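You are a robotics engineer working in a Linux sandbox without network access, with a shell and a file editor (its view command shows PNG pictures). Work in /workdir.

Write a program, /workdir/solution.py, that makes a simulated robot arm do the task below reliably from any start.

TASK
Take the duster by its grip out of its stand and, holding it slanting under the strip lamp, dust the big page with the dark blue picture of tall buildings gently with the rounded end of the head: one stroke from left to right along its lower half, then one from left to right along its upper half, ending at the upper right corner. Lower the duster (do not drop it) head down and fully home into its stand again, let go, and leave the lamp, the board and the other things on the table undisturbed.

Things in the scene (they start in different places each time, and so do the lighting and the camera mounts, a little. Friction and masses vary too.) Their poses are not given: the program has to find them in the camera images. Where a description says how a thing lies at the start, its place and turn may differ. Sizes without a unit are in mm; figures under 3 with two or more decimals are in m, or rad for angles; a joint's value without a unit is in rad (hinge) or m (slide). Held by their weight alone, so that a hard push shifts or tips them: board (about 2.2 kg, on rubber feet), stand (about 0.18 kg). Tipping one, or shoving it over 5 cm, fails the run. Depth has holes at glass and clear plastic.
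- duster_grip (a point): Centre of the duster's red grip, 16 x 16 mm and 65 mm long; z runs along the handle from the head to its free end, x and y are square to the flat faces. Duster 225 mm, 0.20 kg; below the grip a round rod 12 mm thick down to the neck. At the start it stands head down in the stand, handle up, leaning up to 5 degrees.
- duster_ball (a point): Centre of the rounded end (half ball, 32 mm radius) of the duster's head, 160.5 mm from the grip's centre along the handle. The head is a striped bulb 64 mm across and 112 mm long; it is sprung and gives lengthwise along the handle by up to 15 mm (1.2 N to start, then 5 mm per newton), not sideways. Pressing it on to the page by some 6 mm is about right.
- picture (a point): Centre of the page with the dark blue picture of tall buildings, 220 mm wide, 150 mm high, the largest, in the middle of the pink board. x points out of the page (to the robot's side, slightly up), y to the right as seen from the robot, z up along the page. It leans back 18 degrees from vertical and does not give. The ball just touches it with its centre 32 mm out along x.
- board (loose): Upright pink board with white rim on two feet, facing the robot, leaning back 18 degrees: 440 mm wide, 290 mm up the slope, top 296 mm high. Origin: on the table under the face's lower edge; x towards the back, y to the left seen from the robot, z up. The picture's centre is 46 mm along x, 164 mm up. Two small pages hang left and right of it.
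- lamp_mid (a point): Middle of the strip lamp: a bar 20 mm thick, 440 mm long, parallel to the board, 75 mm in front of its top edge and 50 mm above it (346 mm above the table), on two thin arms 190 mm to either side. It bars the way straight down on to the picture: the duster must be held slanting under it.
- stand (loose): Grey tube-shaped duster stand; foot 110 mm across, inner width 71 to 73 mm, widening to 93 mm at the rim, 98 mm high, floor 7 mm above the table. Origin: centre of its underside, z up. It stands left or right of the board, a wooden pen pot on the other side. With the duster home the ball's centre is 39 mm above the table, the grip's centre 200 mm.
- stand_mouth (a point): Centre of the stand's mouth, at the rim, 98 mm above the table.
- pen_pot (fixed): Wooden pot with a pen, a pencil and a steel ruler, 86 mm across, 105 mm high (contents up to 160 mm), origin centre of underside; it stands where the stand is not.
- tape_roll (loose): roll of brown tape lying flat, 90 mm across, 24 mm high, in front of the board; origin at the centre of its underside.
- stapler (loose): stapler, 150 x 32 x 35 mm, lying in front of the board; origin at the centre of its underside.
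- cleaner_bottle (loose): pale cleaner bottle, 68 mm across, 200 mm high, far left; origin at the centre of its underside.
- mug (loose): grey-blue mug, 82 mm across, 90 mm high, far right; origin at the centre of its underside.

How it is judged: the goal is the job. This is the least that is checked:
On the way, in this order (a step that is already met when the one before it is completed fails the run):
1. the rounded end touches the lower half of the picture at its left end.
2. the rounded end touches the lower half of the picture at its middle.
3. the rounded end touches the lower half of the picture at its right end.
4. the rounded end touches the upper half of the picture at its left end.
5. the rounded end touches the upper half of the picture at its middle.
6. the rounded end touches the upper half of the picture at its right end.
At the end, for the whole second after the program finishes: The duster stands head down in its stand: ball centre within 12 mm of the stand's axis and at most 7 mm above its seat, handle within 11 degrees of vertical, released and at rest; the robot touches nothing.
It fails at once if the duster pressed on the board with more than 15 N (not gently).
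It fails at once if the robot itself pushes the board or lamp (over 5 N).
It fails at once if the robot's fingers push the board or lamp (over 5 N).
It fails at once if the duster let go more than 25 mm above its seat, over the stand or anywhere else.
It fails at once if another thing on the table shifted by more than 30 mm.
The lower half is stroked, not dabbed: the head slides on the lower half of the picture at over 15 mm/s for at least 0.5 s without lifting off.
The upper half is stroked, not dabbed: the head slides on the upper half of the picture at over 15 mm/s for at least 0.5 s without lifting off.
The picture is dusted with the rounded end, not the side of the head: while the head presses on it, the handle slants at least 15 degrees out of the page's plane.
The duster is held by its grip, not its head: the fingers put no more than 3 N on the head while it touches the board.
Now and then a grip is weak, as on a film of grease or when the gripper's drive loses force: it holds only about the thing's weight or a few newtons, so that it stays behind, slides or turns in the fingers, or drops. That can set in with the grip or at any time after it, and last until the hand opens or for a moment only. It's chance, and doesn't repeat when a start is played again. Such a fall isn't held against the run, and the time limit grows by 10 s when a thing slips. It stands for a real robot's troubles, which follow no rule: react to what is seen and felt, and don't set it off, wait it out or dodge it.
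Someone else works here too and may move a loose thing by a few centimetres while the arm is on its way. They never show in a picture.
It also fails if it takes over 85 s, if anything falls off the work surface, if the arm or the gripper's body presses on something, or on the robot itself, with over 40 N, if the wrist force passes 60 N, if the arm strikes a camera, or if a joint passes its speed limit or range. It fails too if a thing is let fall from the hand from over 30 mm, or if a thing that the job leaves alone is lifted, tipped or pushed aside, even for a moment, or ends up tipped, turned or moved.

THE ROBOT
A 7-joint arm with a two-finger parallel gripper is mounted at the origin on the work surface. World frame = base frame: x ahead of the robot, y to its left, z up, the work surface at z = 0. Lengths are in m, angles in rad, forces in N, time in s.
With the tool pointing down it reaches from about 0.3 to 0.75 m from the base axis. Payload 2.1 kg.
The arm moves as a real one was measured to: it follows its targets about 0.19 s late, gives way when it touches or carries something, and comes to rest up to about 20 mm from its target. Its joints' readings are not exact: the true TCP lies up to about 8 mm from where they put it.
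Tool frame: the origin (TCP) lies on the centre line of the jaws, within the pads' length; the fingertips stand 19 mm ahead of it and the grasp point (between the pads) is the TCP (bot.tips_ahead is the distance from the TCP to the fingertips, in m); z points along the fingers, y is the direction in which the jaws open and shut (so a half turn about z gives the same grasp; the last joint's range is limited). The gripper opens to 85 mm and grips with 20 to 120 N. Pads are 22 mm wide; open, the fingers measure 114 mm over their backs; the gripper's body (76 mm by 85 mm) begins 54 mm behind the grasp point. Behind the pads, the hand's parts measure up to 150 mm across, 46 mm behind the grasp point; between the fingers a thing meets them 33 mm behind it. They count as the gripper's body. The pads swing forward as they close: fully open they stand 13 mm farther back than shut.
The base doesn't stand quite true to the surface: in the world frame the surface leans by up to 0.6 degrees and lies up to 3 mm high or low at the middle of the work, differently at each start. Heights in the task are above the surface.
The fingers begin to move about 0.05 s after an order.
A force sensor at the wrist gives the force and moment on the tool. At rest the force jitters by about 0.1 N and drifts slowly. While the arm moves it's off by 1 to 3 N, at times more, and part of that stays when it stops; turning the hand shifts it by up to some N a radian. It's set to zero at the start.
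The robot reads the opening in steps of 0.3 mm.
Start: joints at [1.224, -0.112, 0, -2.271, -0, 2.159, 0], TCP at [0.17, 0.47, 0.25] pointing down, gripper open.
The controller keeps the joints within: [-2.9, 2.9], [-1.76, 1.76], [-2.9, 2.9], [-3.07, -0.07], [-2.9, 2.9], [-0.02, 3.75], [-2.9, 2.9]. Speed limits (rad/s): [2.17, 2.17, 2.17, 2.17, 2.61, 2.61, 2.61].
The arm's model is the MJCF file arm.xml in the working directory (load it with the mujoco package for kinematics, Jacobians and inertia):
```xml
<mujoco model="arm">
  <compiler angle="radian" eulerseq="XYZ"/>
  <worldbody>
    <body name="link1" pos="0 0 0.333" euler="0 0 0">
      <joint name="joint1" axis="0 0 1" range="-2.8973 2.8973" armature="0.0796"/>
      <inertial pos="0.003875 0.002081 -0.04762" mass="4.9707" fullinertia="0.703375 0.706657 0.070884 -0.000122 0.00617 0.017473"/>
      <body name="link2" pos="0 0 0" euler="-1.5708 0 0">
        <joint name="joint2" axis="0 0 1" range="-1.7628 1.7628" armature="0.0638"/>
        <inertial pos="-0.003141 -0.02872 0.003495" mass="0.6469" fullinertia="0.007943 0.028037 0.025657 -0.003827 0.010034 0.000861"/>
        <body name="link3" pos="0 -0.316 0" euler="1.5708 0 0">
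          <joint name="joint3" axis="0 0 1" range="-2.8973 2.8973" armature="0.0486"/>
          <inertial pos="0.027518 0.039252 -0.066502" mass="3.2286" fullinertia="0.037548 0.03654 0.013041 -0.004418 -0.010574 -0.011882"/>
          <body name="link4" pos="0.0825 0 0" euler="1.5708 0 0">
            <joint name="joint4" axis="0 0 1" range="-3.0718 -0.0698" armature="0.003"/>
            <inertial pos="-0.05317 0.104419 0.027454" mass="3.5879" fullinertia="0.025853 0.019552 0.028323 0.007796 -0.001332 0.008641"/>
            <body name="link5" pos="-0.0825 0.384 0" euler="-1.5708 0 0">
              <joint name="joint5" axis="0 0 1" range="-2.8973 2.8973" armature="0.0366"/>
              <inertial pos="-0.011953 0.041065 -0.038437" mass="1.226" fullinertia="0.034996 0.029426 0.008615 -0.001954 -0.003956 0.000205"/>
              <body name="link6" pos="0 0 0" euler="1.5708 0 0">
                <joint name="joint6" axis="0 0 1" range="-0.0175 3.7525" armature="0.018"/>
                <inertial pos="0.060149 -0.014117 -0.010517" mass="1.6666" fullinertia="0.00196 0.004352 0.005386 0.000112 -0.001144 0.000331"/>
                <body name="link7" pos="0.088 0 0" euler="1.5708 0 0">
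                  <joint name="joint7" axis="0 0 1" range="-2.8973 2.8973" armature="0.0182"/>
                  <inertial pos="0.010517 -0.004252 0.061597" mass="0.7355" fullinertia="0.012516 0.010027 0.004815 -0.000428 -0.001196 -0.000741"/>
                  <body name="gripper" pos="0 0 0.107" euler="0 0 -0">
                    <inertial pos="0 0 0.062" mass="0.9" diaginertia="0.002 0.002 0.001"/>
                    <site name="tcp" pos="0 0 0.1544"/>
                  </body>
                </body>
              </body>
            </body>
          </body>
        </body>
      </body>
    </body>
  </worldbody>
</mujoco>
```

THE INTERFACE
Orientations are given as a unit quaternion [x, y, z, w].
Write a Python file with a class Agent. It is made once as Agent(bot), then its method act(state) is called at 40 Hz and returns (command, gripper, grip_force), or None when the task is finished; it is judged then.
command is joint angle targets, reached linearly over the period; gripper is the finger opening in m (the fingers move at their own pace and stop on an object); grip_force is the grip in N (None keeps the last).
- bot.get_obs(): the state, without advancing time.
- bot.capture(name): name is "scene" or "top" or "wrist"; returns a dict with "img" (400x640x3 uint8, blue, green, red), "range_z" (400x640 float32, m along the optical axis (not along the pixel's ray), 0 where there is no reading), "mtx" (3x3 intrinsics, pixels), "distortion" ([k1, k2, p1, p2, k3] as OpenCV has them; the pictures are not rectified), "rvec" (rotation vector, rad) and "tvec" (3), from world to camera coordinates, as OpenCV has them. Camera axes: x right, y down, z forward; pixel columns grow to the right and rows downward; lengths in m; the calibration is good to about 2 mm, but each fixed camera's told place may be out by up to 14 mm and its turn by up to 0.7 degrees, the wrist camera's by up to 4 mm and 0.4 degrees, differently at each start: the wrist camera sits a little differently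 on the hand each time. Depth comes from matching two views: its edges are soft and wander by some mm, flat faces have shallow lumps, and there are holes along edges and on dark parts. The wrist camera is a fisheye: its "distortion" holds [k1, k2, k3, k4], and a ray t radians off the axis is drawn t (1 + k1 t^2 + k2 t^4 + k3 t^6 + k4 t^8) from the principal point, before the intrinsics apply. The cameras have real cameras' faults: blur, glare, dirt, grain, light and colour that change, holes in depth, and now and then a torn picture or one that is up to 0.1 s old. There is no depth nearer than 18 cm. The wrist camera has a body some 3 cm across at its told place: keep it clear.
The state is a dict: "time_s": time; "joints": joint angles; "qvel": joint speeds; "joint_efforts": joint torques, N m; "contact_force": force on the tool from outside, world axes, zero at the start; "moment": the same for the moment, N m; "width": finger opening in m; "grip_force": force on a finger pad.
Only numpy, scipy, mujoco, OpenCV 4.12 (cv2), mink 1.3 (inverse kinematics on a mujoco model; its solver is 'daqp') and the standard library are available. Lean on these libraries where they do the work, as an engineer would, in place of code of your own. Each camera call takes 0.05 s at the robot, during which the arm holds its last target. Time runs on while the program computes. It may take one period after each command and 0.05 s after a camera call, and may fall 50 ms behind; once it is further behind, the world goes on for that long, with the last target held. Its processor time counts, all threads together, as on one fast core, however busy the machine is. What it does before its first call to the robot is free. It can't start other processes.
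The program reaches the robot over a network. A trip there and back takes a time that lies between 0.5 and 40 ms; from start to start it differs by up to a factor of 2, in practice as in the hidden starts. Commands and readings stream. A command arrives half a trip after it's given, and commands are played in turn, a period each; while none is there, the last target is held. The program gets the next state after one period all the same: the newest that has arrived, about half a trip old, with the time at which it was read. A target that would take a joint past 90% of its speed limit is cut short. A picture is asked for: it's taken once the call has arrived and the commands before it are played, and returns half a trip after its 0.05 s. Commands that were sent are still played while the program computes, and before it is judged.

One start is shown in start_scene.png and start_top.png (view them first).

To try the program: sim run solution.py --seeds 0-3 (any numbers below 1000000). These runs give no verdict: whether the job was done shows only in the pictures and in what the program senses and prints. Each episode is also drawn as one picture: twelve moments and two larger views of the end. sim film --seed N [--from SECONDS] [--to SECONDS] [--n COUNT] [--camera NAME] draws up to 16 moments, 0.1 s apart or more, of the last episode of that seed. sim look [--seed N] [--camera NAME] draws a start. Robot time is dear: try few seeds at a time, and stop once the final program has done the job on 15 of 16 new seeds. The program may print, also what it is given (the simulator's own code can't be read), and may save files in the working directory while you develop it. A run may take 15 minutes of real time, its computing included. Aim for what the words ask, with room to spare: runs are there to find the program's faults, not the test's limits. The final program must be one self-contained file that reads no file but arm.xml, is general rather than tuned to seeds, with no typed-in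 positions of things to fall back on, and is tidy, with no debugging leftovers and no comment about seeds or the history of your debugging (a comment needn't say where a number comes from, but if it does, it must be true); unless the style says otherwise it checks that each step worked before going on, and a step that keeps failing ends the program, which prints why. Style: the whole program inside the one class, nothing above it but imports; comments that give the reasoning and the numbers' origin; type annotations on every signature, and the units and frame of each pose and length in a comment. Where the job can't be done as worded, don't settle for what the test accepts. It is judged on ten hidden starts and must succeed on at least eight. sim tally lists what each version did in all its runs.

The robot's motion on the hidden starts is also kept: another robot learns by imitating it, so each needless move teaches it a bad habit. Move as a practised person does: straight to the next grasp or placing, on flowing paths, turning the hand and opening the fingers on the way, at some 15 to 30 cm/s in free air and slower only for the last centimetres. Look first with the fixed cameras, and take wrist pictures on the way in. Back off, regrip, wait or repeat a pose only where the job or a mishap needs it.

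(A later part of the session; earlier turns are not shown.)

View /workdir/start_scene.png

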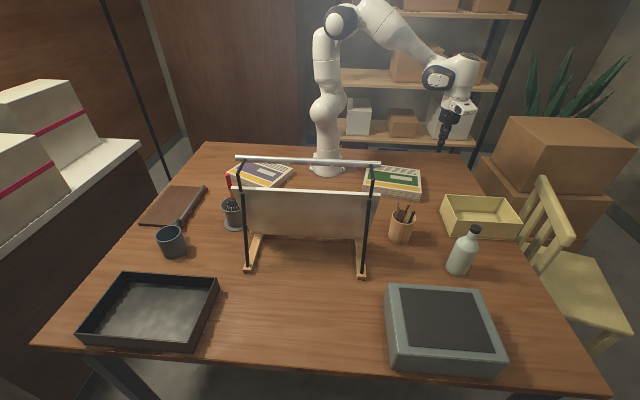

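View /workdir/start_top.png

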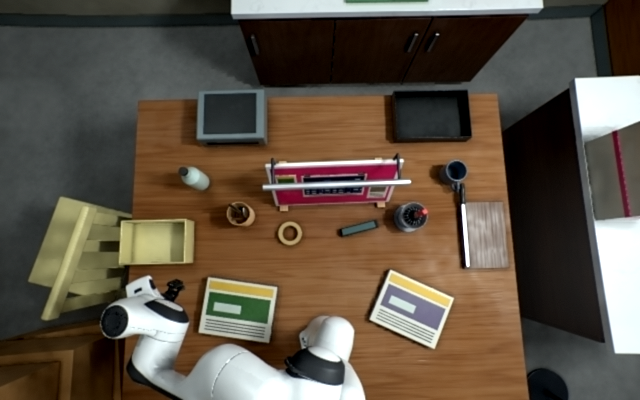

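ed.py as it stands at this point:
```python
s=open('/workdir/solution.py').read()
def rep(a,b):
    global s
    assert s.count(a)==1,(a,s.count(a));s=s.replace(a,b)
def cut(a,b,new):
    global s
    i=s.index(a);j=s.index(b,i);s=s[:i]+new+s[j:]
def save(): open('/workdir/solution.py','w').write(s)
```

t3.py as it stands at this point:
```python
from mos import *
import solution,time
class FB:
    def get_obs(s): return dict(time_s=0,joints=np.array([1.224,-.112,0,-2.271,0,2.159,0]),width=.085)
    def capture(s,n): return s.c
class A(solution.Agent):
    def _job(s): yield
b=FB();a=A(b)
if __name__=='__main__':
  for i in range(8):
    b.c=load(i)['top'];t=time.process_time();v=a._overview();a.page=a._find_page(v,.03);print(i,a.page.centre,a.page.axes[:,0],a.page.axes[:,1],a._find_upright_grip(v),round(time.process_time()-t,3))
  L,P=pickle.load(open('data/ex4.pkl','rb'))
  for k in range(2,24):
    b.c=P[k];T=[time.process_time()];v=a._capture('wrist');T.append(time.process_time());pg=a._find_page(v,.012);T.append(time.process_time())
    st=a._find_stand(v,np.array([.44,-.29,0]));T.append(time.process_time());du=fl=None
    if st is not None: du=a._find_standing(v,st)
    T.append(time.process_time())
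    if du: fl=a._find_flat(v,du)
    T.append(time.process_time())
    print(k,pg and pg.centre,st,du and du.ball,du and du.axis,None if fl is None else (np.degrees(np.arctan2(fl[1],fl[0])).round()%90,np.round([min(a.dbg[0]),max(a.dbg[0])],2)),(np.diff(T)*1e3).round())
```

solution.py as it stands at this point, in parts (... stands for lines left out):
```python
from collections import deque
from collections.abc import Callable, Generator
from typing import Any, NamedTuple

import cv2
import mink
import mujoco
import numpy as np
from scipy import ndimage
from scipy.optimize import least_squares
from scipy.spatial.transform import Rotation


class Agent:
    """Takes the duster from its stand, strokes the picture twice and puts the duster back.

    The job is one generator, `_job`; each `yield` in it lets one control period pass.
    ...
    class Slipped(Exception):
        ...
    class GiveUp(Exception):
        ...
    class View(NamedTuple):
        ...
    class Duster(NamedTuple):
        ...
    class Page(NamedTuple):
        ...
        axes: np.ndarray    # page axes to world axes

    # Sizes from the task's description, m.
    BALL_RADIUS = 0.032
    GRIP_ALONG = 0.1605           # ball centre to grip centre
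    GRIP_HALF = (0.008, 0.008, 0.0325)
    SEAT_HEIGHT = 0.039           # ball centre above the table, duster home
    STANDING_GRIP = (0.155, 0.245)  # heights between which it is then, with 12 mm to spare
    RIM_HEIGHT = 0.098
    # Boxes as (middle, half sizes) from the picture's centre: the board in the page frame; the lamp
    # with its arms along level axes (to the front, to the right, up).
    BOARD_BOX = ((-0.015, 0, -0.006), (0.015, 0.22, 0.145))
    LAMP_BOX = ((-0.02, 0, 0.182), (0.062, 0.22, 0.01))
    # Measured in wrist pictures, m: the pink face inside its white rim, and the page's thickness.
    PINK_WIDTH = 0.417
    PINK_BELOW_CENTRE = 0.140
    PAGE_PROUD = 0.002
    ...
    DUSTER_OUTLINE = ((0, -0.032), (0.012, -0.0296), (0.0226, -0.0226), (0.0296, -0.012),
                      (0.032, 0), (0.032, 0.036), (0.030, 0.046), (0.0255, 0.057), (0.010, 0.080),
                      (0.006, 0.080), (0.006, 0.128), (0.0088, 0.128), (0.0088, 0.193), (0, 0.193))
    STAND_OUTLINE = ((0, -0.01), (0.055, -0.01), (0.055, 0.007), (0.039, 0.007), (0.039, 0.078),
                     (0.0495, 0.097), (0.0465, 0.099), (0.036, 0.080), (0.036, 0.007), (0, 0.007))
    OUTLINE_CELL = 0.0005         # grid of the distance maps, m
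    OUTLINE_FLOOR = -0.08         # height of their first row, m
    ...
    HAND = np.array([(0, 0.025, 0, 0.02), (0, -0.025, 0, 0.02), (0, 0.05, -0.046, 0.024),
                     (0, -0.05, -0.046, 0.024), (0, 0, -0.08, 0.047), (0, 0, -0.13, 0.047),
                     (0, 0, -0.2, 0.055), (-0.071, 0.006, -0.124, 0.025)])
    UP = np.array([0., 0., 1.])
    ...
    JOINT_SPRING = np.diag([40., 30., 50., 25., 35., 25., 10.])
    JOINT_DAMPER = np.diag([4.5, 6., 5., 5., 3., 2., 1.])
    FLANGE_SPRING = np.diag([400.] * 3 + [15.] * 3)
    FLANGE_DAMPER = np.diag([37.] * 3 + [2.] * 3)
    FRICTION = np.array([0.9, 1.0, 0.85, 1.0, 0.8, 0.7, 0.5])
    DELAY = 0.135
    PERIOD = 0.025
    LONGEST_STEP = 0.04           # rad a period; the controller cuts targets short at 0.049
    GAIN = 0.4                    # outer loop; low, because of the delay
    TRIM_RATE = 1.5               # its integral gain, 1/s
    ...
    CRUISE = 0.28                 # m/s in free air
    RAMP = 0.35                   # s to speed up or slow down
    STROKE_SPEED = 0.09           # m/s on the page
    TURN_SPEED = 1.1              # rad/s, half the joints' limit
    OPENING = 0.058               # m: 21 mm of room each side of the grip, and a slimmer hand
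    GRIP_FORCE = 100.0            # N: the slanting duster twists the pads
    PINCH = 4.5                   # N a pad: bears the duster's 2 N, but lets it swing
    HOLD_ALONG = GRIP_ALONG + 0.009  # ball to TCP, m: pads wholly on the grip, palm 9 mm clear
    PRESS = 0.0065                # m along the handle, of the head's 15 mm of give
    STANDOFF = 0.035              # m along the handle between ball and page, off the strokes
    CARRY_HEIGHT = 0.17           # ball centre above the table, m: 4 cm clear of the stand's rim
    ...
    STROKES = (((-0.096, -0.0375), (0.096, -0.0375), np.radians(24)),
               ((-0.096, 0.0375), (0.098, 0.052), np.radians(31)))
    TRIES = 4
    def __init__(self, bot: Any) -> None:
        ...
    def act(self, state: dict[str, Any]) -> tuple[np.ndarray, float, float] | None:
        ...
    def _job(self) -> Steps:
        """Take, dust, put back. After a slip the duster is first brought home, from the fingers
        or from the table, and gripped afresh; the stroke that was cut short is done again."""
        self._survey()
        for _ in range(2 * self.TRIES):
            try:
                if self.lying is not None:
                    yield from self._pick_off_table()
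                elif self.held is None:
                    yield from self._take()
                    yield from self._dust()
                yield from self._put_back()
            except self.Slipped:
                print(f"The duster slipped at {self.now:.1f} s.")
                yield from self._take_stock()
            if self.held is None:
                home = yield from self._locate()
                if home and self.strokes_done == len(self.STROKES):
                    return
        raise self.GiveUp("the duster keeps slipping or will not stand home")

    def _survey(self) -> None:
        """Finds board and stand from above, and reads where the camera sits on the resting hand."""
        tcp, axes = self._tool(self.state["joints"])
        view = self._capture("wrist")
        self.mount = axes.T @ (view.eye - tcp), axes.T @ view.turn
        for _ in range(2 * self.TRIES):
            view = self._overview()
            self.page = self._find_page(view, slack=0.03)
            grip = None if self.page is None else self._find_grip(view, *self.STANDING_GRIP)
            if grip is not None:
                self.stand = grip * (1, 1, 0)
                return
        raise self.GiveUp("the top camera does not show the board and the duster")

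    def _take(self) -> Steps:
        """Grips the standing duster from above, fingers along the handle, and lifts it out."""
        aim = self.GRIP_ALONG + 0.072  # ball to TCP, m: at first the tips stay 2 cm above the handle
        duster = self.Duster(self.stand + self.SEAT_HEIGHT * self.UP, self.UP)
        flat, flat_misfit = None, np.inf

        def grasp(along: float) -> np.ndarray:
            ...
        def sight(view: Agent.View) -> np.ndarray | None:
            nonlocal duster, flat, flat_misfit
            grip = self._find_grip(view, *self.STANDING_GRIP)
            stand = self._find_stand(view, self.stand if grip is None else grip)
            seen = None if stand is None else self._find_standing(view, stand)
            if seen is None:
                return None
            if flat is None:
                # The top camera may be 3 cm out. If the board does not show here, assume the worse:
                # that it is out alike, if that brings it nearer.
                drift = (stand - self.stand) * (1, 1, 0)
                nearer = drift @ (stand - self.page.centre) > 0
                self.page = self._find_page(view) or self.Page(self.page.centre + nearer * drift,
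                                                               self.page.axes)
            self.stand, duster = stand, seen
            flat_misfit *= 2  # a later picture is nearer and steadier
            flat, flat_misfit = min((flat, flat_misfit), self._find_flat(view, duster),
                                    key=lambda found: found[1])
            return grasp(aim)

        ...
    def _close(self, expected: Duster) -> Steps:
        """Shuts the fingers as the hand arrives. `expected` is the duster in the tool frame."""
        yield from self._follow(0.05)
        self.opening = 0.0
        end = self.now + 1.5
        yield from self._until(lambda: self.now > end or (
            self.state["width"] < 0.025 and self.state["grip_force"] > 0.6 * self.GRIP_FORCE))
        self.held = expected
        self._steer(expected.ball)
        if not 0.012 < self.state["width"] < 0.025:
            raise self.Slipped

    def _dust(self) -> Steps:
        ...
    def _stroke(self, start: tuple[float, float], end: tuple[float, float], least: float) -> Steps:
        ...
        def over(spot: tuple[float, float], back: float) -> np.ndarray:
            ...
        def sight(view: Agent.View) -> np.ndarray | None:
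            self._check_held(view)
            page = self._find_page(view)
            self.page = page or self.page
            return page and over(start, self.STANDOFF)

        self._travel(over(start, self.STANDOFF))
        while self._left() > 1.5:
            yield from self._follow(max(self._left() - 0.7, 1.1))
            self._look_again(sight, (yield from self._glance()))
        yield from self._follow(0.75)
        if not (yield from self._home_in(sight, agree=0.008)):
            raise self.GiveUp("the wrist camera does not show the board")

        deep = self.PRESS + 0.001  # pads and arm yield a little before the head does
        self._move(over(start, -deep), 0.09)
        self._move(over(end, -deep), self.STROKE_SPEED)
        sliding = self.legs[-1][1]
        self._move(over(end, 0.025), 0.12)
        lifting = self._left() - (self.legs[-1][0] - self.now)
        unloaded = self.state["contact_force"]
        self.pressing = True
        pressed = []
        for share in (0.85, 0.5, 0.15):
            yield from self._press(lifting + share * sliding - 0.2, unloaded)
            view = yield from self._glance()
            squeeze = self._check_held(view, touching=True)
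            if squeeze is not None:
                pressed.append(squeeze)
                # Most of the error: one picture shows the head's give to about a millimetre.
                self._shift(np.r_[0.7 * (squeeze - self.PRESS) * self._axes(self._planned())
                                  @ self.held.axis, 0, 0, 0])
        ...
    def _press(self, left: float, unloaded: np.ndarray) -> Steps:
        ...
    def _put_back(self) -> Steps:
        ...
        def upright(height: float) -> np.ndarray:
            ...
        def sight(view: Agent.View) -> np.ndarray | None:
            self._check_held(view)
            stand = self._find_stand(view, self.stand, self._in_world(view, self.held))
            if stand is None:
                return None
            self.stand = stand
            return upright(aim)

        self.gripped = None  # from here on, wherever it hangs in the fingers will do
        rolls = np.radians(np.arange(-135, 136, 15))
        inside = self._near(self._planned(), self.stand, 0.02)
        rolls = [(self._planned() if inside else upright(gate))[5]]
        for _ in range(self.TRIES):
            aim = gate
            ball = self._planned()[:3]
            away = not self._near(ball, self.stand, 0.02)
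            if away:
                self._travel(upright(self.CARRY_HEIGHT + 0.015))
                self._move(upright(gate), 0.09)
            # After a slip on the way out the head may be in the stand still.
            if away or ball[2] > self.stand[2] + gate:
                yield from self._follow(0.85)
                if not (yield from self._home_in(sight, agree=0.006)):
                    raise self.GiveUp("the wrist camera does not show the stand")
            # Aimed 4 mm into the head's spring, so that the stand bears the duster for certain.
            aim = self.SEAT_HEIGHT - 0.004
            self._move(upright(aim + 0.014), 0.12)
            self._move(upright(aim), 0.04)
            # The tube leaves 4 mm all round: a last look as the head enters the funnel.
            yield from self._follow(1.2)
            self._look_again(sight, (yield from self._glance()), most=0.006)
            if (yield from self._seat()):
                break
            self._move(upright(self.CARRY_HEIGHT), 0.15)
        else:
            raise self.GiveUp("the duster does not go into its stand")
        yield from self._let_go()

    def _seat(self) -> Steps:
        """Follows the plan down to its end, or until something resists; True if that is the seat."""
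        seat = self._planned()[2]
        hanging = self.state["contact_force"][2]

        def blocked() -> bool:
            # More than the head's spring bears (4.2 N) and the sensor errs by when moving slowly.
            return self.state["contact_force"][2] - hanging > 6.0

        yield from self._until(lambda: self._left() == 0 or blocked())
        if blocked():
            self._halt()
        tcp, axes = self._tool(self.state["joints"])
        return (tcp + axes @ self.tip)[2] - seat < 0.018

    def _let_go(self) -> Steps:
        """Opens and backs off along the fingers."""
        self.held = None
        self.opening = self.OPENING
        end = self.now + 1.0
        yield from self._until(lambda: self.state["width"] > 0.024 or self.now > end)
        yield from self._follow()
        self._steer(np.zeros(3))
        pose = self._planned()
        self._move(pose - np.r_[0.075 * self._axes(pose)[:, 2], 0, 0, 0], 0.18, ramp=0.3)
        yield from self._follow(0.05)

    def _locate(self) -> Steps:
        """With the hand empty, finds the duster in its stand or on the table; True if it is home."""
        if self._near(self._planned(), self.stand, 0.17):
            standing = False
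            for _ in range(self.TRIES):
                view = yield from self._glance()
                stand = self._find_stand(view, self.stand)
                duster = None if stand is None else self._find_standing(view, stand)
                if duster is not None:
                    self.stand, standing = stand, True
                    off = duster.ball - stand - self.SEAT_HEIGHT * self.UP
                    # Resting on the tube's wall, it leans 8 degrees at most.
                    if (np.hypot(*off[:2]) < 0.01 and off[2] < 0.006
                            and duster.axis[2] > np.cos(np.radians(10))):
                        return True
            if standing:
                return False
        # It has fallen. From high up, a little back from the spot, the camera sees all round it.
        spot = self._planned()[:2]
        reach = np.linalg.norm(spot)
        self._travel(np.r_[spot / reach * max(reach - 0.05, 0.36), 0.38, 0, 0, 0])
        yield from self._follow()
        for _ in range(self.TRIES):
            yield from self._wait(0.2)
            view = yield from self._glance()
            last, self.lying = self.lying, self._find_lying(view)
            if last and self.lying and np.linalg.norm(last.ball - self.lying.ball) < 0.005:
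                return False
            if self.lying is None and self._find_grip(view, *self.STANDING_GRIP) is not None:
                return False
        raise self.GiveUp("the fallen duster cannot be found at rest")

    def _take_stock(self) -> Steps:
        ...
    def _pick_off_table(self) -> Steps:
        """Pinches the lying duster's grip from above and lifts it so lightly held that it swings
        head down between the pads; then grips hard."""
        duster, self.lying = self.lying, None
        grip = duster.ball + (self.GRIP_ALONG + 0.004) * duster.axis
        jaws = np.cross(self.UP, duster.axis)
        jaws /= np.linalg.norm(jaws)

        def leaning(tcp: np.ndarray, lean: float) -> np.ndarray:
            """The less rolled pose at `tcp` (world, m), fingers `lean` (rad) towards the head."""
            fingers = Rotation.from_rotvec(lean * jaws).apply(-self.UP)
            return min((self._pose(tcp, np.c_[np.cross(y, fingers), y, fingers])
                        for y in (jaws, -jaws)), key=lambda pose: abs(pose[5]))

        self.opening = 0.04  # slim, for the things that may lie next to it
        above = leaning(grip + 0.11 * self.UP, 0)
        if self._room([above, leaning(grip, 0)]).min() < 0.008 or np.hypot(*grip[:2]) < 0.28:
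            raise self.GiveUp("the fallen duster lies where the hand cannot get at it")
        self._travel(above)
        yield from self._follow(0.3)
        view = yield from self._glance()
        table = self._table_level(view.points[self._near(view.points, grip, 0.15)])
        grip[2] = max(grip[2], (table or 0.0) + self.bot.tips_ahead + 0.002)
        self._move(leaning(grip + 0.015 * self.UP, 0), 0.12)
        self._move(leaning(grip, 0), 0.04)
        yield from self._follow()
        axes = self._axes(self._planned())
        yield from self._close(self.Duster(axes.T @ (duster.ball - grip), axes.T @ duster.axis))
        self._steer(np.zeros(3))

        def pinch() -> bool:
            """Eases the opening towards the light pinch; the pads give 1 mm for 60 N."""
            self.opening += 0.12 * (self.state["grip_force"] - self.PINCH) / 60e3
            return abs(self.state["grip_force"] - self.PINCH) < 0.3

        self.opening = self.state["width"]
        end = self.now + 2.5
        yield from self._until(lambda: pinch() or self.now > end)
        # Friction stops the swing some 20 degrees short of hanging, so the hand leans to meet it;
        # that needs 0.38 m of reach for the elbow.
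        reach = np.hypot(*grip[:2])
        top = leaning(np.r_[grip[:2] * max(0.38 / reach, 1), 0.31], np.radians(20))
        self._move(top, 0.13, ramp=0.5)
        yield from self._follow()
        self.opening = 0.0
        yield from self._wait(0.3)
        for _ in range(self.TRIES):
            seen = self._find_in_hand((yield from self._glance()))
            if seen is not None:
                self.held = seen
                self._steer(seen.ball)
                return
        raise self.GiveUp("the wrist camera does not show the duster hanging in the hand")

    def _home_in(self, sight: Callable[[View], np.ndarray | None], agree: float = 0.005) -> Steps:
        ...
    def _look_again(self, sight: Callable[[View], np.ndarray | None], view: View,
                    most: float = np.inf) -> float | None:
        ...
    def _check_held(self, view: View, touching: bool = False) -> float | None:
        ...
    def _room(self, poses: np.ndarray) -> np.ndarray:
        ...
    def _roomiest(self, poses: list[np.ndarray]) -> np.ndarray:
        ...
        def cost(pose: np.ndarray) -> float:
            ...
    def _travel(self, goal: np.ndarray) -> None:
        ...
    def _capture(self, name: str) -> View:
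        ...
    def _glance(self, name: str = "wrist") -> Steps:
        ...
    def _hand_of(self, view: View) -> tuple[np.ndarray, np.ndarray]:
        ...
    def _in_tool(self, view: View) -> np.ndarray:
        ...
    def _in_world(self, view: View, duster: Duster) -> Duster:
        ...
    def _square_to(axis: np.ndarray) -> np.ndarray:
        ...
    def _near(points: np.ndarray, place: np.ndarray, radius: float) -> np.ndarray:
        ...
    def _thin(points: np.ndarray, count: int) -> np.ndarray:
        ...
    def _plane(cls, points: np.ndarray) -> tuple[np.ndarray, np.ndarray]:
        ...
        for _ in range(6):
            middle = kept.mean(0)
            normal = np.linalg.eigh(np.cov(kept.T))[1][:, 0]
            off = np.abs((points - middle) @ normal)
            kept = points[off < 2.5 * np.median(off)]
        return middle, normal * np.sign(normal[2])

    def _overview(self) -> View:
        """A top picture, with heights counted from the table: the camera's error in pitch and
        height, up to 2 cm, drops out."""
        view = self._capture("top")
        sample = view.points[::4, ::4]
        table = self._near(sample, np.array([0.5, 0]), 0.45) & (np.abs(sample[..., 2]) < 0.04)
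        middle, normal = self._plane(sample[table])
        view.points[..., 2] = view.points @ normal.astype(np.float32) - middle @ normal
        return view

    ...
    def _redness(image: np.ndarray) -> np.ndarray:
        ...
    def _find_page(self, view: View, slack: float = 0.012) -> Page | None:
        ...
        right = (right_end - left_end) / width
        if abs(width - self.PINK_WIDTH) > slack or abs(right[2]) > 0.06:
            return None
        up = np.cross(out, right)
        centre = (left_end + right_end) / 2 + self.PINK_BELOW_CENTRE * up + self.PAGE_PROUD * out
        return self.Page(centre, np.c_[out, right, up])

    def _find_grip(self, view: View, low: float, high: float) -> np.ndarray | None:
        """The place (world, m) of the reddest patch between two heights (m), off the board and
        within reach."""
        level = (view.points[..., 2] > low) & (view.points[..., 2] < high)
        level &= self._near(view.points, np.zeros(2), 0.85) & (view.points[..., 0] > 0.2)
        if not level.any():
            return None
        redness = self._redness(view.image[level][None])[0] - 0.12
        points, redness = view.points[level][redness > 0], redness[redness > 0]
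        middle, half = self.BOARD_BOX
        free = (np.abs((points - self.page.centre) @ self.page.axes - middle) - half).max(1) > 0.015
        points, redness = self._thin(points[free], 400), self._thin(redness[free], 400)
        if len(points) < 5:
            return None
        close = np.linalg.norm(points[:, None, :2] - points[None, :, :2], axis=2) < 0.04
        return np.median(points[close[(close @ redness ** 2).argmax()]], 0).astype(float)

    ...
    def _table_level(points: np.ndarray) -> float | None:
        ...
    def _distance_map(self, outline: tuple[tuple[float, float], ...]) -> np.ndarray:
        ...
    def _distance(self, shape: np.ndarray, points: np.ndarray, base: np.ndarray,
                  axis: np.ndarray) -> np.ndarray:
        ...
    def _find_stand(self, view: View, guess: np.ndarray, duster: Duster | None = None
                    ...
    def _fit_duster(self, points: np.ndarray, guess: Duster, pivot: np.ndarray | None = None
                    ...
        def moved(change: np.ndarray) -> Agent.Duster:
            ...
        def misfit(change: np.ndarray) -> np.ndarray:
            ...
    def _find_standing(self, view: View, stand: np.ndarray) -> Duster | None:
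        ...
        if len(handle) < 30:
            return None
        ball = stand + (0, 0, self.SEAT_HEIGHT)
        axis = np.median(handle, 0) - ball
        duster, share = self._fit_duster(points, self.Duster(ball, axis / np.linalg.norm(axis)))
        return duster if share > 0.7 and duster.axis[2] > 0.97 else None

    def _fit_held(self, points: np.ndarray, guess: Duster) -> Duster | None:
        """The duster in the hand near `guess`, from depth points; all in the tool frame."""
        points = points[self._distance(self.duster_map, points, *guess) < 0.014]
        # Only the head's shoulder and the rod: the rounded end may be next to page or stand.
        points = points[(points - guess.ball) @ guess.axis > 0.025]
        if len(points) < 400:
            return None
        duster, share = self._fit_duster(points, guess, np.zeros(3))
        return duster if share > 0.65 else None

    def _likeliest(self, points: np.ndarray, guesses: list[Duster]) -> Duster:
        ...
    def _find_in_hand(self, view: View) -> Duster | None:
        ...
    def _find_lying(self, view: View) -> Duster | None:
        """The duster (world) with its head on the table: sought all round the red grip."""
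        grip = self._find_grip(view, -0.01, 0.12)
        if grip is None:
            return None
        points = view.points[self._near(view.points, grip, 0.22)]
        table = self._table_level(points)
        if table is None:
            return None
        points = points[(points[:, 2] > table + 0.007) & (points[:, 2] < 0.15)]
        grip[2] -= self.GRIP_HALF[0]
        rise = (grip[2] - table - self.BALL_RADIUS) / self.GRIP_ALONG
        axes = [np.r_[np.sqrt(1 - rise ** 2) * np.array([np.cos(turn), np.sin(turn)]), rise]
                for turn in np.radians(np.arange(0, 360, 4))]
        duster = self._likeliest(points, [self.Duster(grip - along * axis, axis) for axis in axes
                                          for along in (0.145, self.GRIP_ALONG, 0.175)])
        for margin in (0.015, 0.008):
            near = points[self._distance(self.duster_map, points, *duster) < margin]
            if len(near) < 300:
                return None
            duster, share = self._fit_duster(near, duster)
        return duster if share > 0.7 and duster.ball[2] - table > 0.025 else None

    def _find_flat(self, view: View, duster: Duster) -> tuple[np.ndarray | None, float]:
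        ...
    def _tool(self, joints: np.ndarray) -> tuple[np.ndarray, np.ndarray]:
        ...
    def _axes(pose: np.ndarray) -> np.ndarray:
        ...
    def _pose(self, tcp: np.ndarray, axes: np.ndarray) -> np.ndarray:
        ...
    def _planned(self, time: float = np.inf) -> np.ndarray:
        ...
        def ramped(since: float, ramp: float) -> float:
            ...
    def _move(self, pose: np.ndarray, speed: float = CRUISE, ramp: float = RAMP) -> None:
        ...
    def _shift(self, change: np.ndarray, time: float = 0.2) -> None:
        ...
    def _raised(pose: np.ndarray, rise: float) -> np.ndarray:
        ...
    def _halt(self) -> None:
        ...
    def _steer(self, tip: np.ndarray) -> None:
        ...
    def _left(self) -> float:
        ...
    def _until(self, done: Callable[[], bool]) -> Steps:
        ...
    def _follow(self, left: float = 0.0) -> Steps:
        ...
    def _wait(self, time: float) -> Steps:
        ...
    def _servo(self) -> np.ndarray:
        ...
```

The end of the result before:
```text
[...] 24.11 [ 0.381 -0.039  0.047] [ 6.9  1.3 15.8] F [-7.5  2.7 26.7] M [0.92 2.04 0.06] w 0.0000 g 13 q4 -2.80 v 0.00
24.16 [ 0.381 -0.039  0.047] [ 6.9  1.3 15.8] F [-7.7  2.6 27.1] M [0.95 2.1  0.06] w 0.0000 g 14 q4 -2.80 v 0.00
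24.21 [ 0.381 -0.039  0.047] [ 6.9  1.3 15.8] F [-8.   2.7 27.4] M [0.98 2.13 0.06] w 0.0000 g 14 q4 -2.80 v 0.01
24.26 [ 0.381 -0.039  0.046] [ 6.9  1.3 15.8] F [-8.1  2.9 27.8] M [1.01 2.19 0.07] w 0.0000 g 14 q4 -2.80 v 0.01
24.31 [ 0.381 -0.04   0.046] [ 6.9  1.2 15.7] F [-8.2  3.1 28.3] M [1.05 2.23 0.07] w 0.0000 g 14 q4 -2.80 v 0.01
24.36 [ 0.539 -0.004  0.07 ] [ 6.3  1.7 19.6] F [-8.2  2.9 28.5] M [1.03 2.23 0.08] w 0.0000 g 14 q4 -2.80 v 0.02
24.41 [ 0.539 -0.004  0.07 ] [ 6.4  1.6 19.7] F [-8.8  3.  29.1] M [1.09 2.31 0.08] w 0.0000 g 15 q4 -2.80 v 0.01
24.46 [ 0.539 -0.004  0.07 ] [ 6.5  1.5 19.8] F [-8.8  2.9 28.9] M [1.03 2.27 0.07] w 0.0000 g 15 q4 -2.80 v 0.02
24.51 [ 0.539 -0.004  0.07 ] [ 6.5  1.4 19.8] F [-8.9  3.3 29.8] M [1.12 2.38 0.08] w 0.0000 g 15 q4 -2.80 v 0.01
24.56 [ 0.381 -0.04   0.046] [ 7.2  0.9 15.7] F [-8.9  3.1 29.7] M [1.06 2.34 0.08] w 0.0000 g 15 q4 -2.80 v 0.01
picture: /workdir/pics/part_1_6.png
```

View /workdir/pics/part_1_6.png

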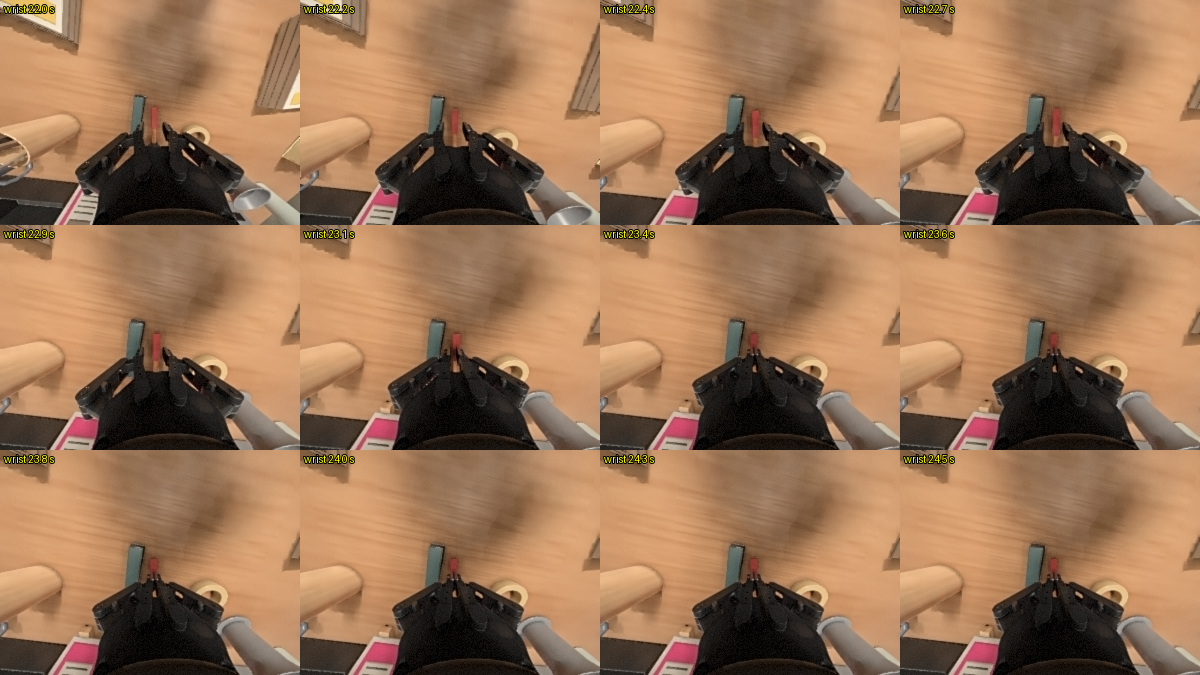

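```bash
cd /workdir; python - <<'E'
from ed import *
cut("        grip = duster.ball + (self.GRIP_ALONG + 0.004)","        # Friction stops","""        jaws = np.cross(self.UP, duster.axis)
        jaws /= np.linalg.norm(jaws)

        def leaning(tcp: np.ndarray, lean: float) -> np.ndarray:
            \"\"\"The less rolled pose at `tcp` (world, m), fingers `lean` (rad) towards the head.\"\"\"
            fingers = Rotation.from_rotvec(lean * jaws).apply(-self.UP)
            return min((self._pose(tcp, np.c_[np.cross(y, fingers), y, fingers])
                        for y in (jaws, -jaws)), key=lambda pose: abs(pose[5]))

        self.opening = 0.032  # slim, for the things that may lie next to it
        grip = duster.ball + self.GRIP_ALONG * duster.axis
        above = leaning(grip + 0.11 * self.UP, 0)
        if self._room([above, leaning(grip, 0)]).min() < 0.008 or np.hypot(*grip[:2]) < 0.28:
            raise self.GiveUp("the fallen duster lies where the hand cannot get at it")
        self._travel(above)
        yield from self._follow()
        grip = self._pinch_spot((yield from self._glance()), duster)
        self._move(leaning(grip + 0.04 * self.UP, 0), 0.12)
        self._move(leaning(grip, 0), 0.04)
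        if (yield from self._set_down()) > 0.008:
            self._move(above, 0.12)
            return False
        axes = self._axes(self._planned())
        yield from self._close(self.Duster(axes.T @ (duster.ball - grip), axes.T @ duster.axis))
        self._steer(np.zeros(3))

        def pinch() -> float:
            \"\"\"Eases the opening towards the light pinch, and returns the pad force's excess (N).
            The pads give 1 mm for 60 N; too little force is made up for faster than too much.\"\"\"
            excess = self.state["grip_force"] - self.PINCH
            self.opening += (0.15 if excess > -1 else 0.6) * excess / 60e3
            return excess

        # Off the table first, gripping hard, so that the grip squares up in the pads.
        self._move(self._raised(self._planned(), 0.012), 0.05)
        yield from self._follow()
        self.opening = self.state["width"]
        end = self.now + 2.5
        yield from self._until(lambda: pinch() < 2 or self.now > end)
""")
rep("""        self._move(top, 0.13, ramp=0.5)
        yield from self._follow()
""","""        self._move(top, 0.12, ramp=0.6)
        while self._left() > 0:
            pinch()
            yield from self._wait(0.01)
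""")
rep("""                self._steer(seen.ball)
                return
        raise self.GiveUp("the wrist camera does not show the duster hanging in the hand")
""","""                self._steer(seen.ball)
                return True
        raise self.GiveUp("the wrist camera does not show the duster hanging in the hand")

    def _pinch_spot(self, view: View, duster: Duster) -> np.ndarray:
        \"\"\"Where (TCP, world, m) to pinch the lying duster's grip, from a near picture: fingertips
        just off the table, and clear of whatever lies next to it.\"\"\"
        grip = duster.ball + self.GRIP_ALONG * duster.axis
        points = view.points[self._near(view.points, grip, 0.15)]
        table = self._table_level(points) or 0.0
        points = points[(points[:, 2] > table + 0.007) & (points[:, 2] < 0.1)]
        side = np.cross(self.UP, duster.axis) / np.hypot(*duster.axis[:2])
        own = self._distance(self.duster_map, points, *duster) < 0.009
        on_grip = points[own & (np.abs((points - grip) @ duster.axis) < 0.025)]
        if len(on_grip) > 50:
            grip = grip + side * np.mean(np.percentile((on_grip - grip) @ side, (5, 95)))

        def room(spot: np.ndarray) -> float:
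            \"\"\"The open fingers cover 22 by 61 mm; over 6 mm of room gains nothing.\"\"\"
            offsets = np.abs((points[~own] - spot) @ np.c_[np.cross(side, self.UP), side])
            gaps = np.sort(np.r_[(offsets - (0.011, 0.0305)).max(1), [1] * 10])
            return min(gaps[9], 0.006)  # the nearest few may be stray points

        spot = max((grip + along * duster.axis + aside * side for aside in (0, -0.004, 0.004)
                    for along in (0.004, -0.008, 0.016, -0.018)), key=room)
        spot[2] = max(spot[2], table + self.bot.tips_ahead + 0.003)
        return spot
""")
rep("""head down between the pads; then grips hard.\"\"\"""","""head down between the pads; then grips hard. False if the fingers cannot get down to it.\"\"\"""")
rep("""                if self.lying is not None:
                    yield from self._pick_off_table()
                elif self.held is None:
                    yield from self._take()
                    yield from self._dust()
                yield from self._put_back()
""","""                if self.lying is not None:
                    yield from self._pick_off_table()
                elif self.held is None:
                    yield from self._take()
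                    yield from self._dust()
                if self.held is not None:
                    yield from self._put_back()
""")
rep(" False if the fingers cannot get down to it."," Backs off if a finger lands on something.")
rep("""            self._move(above, 0.12)
            return False""","""            self._move(above, 0.12)
            return""")
rep("""                self._steer(seen.ball)
                return True""","""                self._steer(seen.ball)
                return""")
rep("            if (yield from self._seat()):","            if (yield from self._set_down()) < 0.018:")
cut("    def _seat(","    def _let_go","""    def _set_down(self) -> Steps:
        \"\"\"Follows the plan down to its end, or until something resists; returns how far (m) above
        that end the hand has stopped.\"\"\"
        goal = self._planned()[2]
        free = self.state["contact_force"][2]

        def blocked() -> bool:
            # More than the head's spring bears (4.2 N) and the sensor errs by when moving slowly.
            return self.state["contact_force"][2] - free > 6.0

        yield from self._until(lambda: self._left() == 0 or blocked())
        tcp, axes = self._tool(self.state["joints"])
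        height = (tcp + axes @ self.tip)[2]
        if blocked():
            self._halt()
            self._shift(self._raised(np.zeros(6), height - self._planned()[2]), 0.1)
        return height - goal

""")
rep("""        yield from self._until(lambda: self.now > end or (
            self.state["width"] < 0.025 and self.state["grip_force"] > 0.6 * self.GRIP_FORCE))
""","""        yield from self._until(lambda: self.now > end or self.state["width"] < 0.009 or (
            self.state["width"] < 0.025 and self.state["grip_force"] > 0.6 * self.GRIP_FORCE))
""")
cut("        \"\"\"The duster (world) with its head on the table","        for margin in","""        \"\"\"The duster (world) with its head on the table. The head's top, 6 to 7 cm up, is the
        broadest patch at that height with nothing taller by it; the handle is sought all round.\"\"\"
        points = view.points[self._near(view.points, view.eye, 0.38)]
        table = self._table_level(points)
        if table is None:
            return None
        points = points[points[:, 2] > table + 0.007]
        tall = KDTree(self._thin(points[points[:, 2] > table + 0.085, :2], 2000))
        tops = self._thin(points[np.abs(points[:, 2] - table - 0.066) < 0.012], 1000)
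        tops = tops[tall.query(tops[:, :2])[0] > 0.02]
        if len(tops) < 20:
            return None
        close = np.linalg.norm(tops[:, None] - tops[None], axis=2) < 0.03
        head = tops[close[close.sum(1).argmax()]].mean(0) - 0.026 * self.UP
        points = points[self._near(points, head, 0.2) & (points[:, 2] < 0.2)]
        axes = [np.array([np.cos(turn) * np.cos(rise), np.sin(turn) * np.cos(rise), np.sin(rise)])
                for turn in np.radians(np.arange(0, 360, 4)) for rise in (-0.18, 0, 0.18)]
        duster = self._likeliest(points, [self.Duster(head - 0.014 * axis, axis) for axis in axes])
""")
rep("for margin in (0.015, 0.008)","for margin in (0.015, 0.01, 0.007)")
rep("from scipy.spatial.transform","from scipy.spatial import KDTree\nfrom scipy.spatial.transform")
rep("""    def _find_grip(self, view: View, low: float, high: float) -> np.ndarray | None:
        \"\"\"The place (world, m) of the reddest patch between two heights (m), off the board and
        within reach.\"\"\"
        level = (view.points[..., 2] > low) & (view.points[..., 2] < high)
""","""    def _find_grip(self, view: View) -> np.ndarray | None:
        \"\"\"The place (world, m) of the reddest patch at the standing duster's grip height, off the
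        board and within reach.\"\"\"
        level = np.abs(view.points[..., 2] - self.SEAT_HEIGHT - self.GRIP_ALONG) < 0.045
""")
import ed
ed.s=ed.s.replace(", *self.STANDING_GRIP","")
rep("    STANDING_GRIP = (0.155, 0.245)  # heights between which it is then, with 12 mm to spare\n","")
rep("""            grip = self._find_grip(view)
            stand = self._find_stand(view, self.stand if grip is None else grip)
            seen = None if stand is None else self._find_standing(view, stand)
            if seen is None:
                return None
""","""            found = self._find_home(view)
            if found is None:
                return None
            stand, seen = found
""")
rep("""                view = yield from self._glance()
                stand = self._find_stand(view, self.stand)
                duster = None if stand is None else self._find_standing(view, stand)
                if duster is not None:
                    self.stand, standing = stand, True
                    off = duster.ball - stand - self.SEAT_HEIGHT * self.UP
""","""                found = self._find_home((yield from self._glance()))
                if found is not None:
                    (self.stand, duster), standing = found, True
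                    off = duster.ball - self.stand - self.SEAT_HEIGHT * self.UP
""")
rep("    def _fit_held(","""    def _find_home(self, view: View) -> tuple[np.ndarray, Duster] | None:
        \"\"\"The stand's base (world, m) and the duster in it (world): where the stand was last, or,
        if it has been moved far, under the red grip.\"\"\"
        for guess in (lambda: self.stand, lambda: self._find_grip(view)):
            place = guess()
            stand = None if place is None else self._find_stand(view, place)
            duster = None if stand is None else self._find_standing(view, stand)
            if duster is not None:
                return stand, duster
        return None

    def _fit_held(""")
cut("        for _ in range(2 * self.TRIES):\n            view = self._overview()","    def _take(","""        for name in ("top", "top", "scene") * self.TRIES:
            # The scene camera sees only the board's back, but may show a grip that glare hides above.
            view = self._overview(name)
            if name == "top":
                self.page = self._find_page(view, slack=0.03) or self.page
            grip = None if self.page is None else self._find_grip(view)
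            if grip is not None:
                self.stand = grip * (1, 1, 0)
                return
        raise self.GiveUp("the fixed cameras do not show the board and the duster")

""")
rep("""_overview(self) -> View:
        \"\"\"A top picture, with heights counted from the table: the camera's error in pitch and
        height, up to 2 cm, drops out.\"\"\"
        view = self._capture("top")""","""_overview(self, name: str) -> View:
        \"\"\"A fixed camera's picture, with heights counted from the table: the camera's error in
        pitch and height, up to 2 cm, drops out.\"\"\"
        view = self._capture(name)""")
save()
E
cat > t7.py <<'E'
from t3 import *
for i in range(8):
    D=load(i);b.c=D['top'];v=a._overview('top');a.page=a._find_page(v,.03);g=a._find_grip(v);b.c=D['scene'];print(i,g,a._find_grip(a._overview('scene')))
L,P,ev=pickle.load(open('data/r6.pkl','rb'))
for t,n,c in P:
    if t>10 and n=='wrist':
        b.c=c;v=a._capture('wrist');T=time.process_time();print(round(t,2),a._find_lying(v),round(time.process_time()-T,2))
E
python t7.py
```

```text
0 [ 0.554  -0.4373  0.2029] [ 0.5472 -0.4414  0.2009]
1 [ 0.4227 -0.35    0.1947] [ 0.441  -0.3736  0.1954]
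2 [ 0.5041 -0.3578  0.1979] [ 0.4939 -0.3515  0.1976]
3 [ 0.4432 -0.3948  0.1991] [ 0.4588 -0.3842  0.201 ]
4 [ 0.443  -0.2962  0.1951] [ 0.457  -0.2935  0.2022]
5 [0.4512 0.2853 0.2091] [0.4559 0.2744 0.1957]
6 [0.5253 0.2659 0.1977] [0.5399 0.2656 0.2058]
7 [0.5645 0.2676 0.1977] [0.5682 0.2752 0.1988]
10.14 Duster(ball=array([ 0.5358, -0.0024,  0.0511]), axis=array([-0.9622, -0.1984, -0.1864])) 0.09
10.45 Duster(ball=array([ 0.4959, -0.01  ,  0.0421]), axis=array([0.9459, 0.209 , 0.248 ])) 0.15
11.58 None 0.01
19.92 Duster(ball=array([ 0.532 , -0.0056,  0.051 ]), axis=array([-0.9612, -0.212 , -0.1763])) 0.15
20.22 Duster(ball=array([ 0.5325, -0.0056,  0.051 ]), axis=array([-0.9612, -0.2133, -0.175 ])) 0.14
21.27 None 0.01
26.78 None 0.13
27.08 None 0.11
27.39 Duster(ball=array([0.5121, 0.053 , 0.0508]), axis=array([-0.807 , -0.5641, -0.1748])) 0.11
27.7 None 0.11
```

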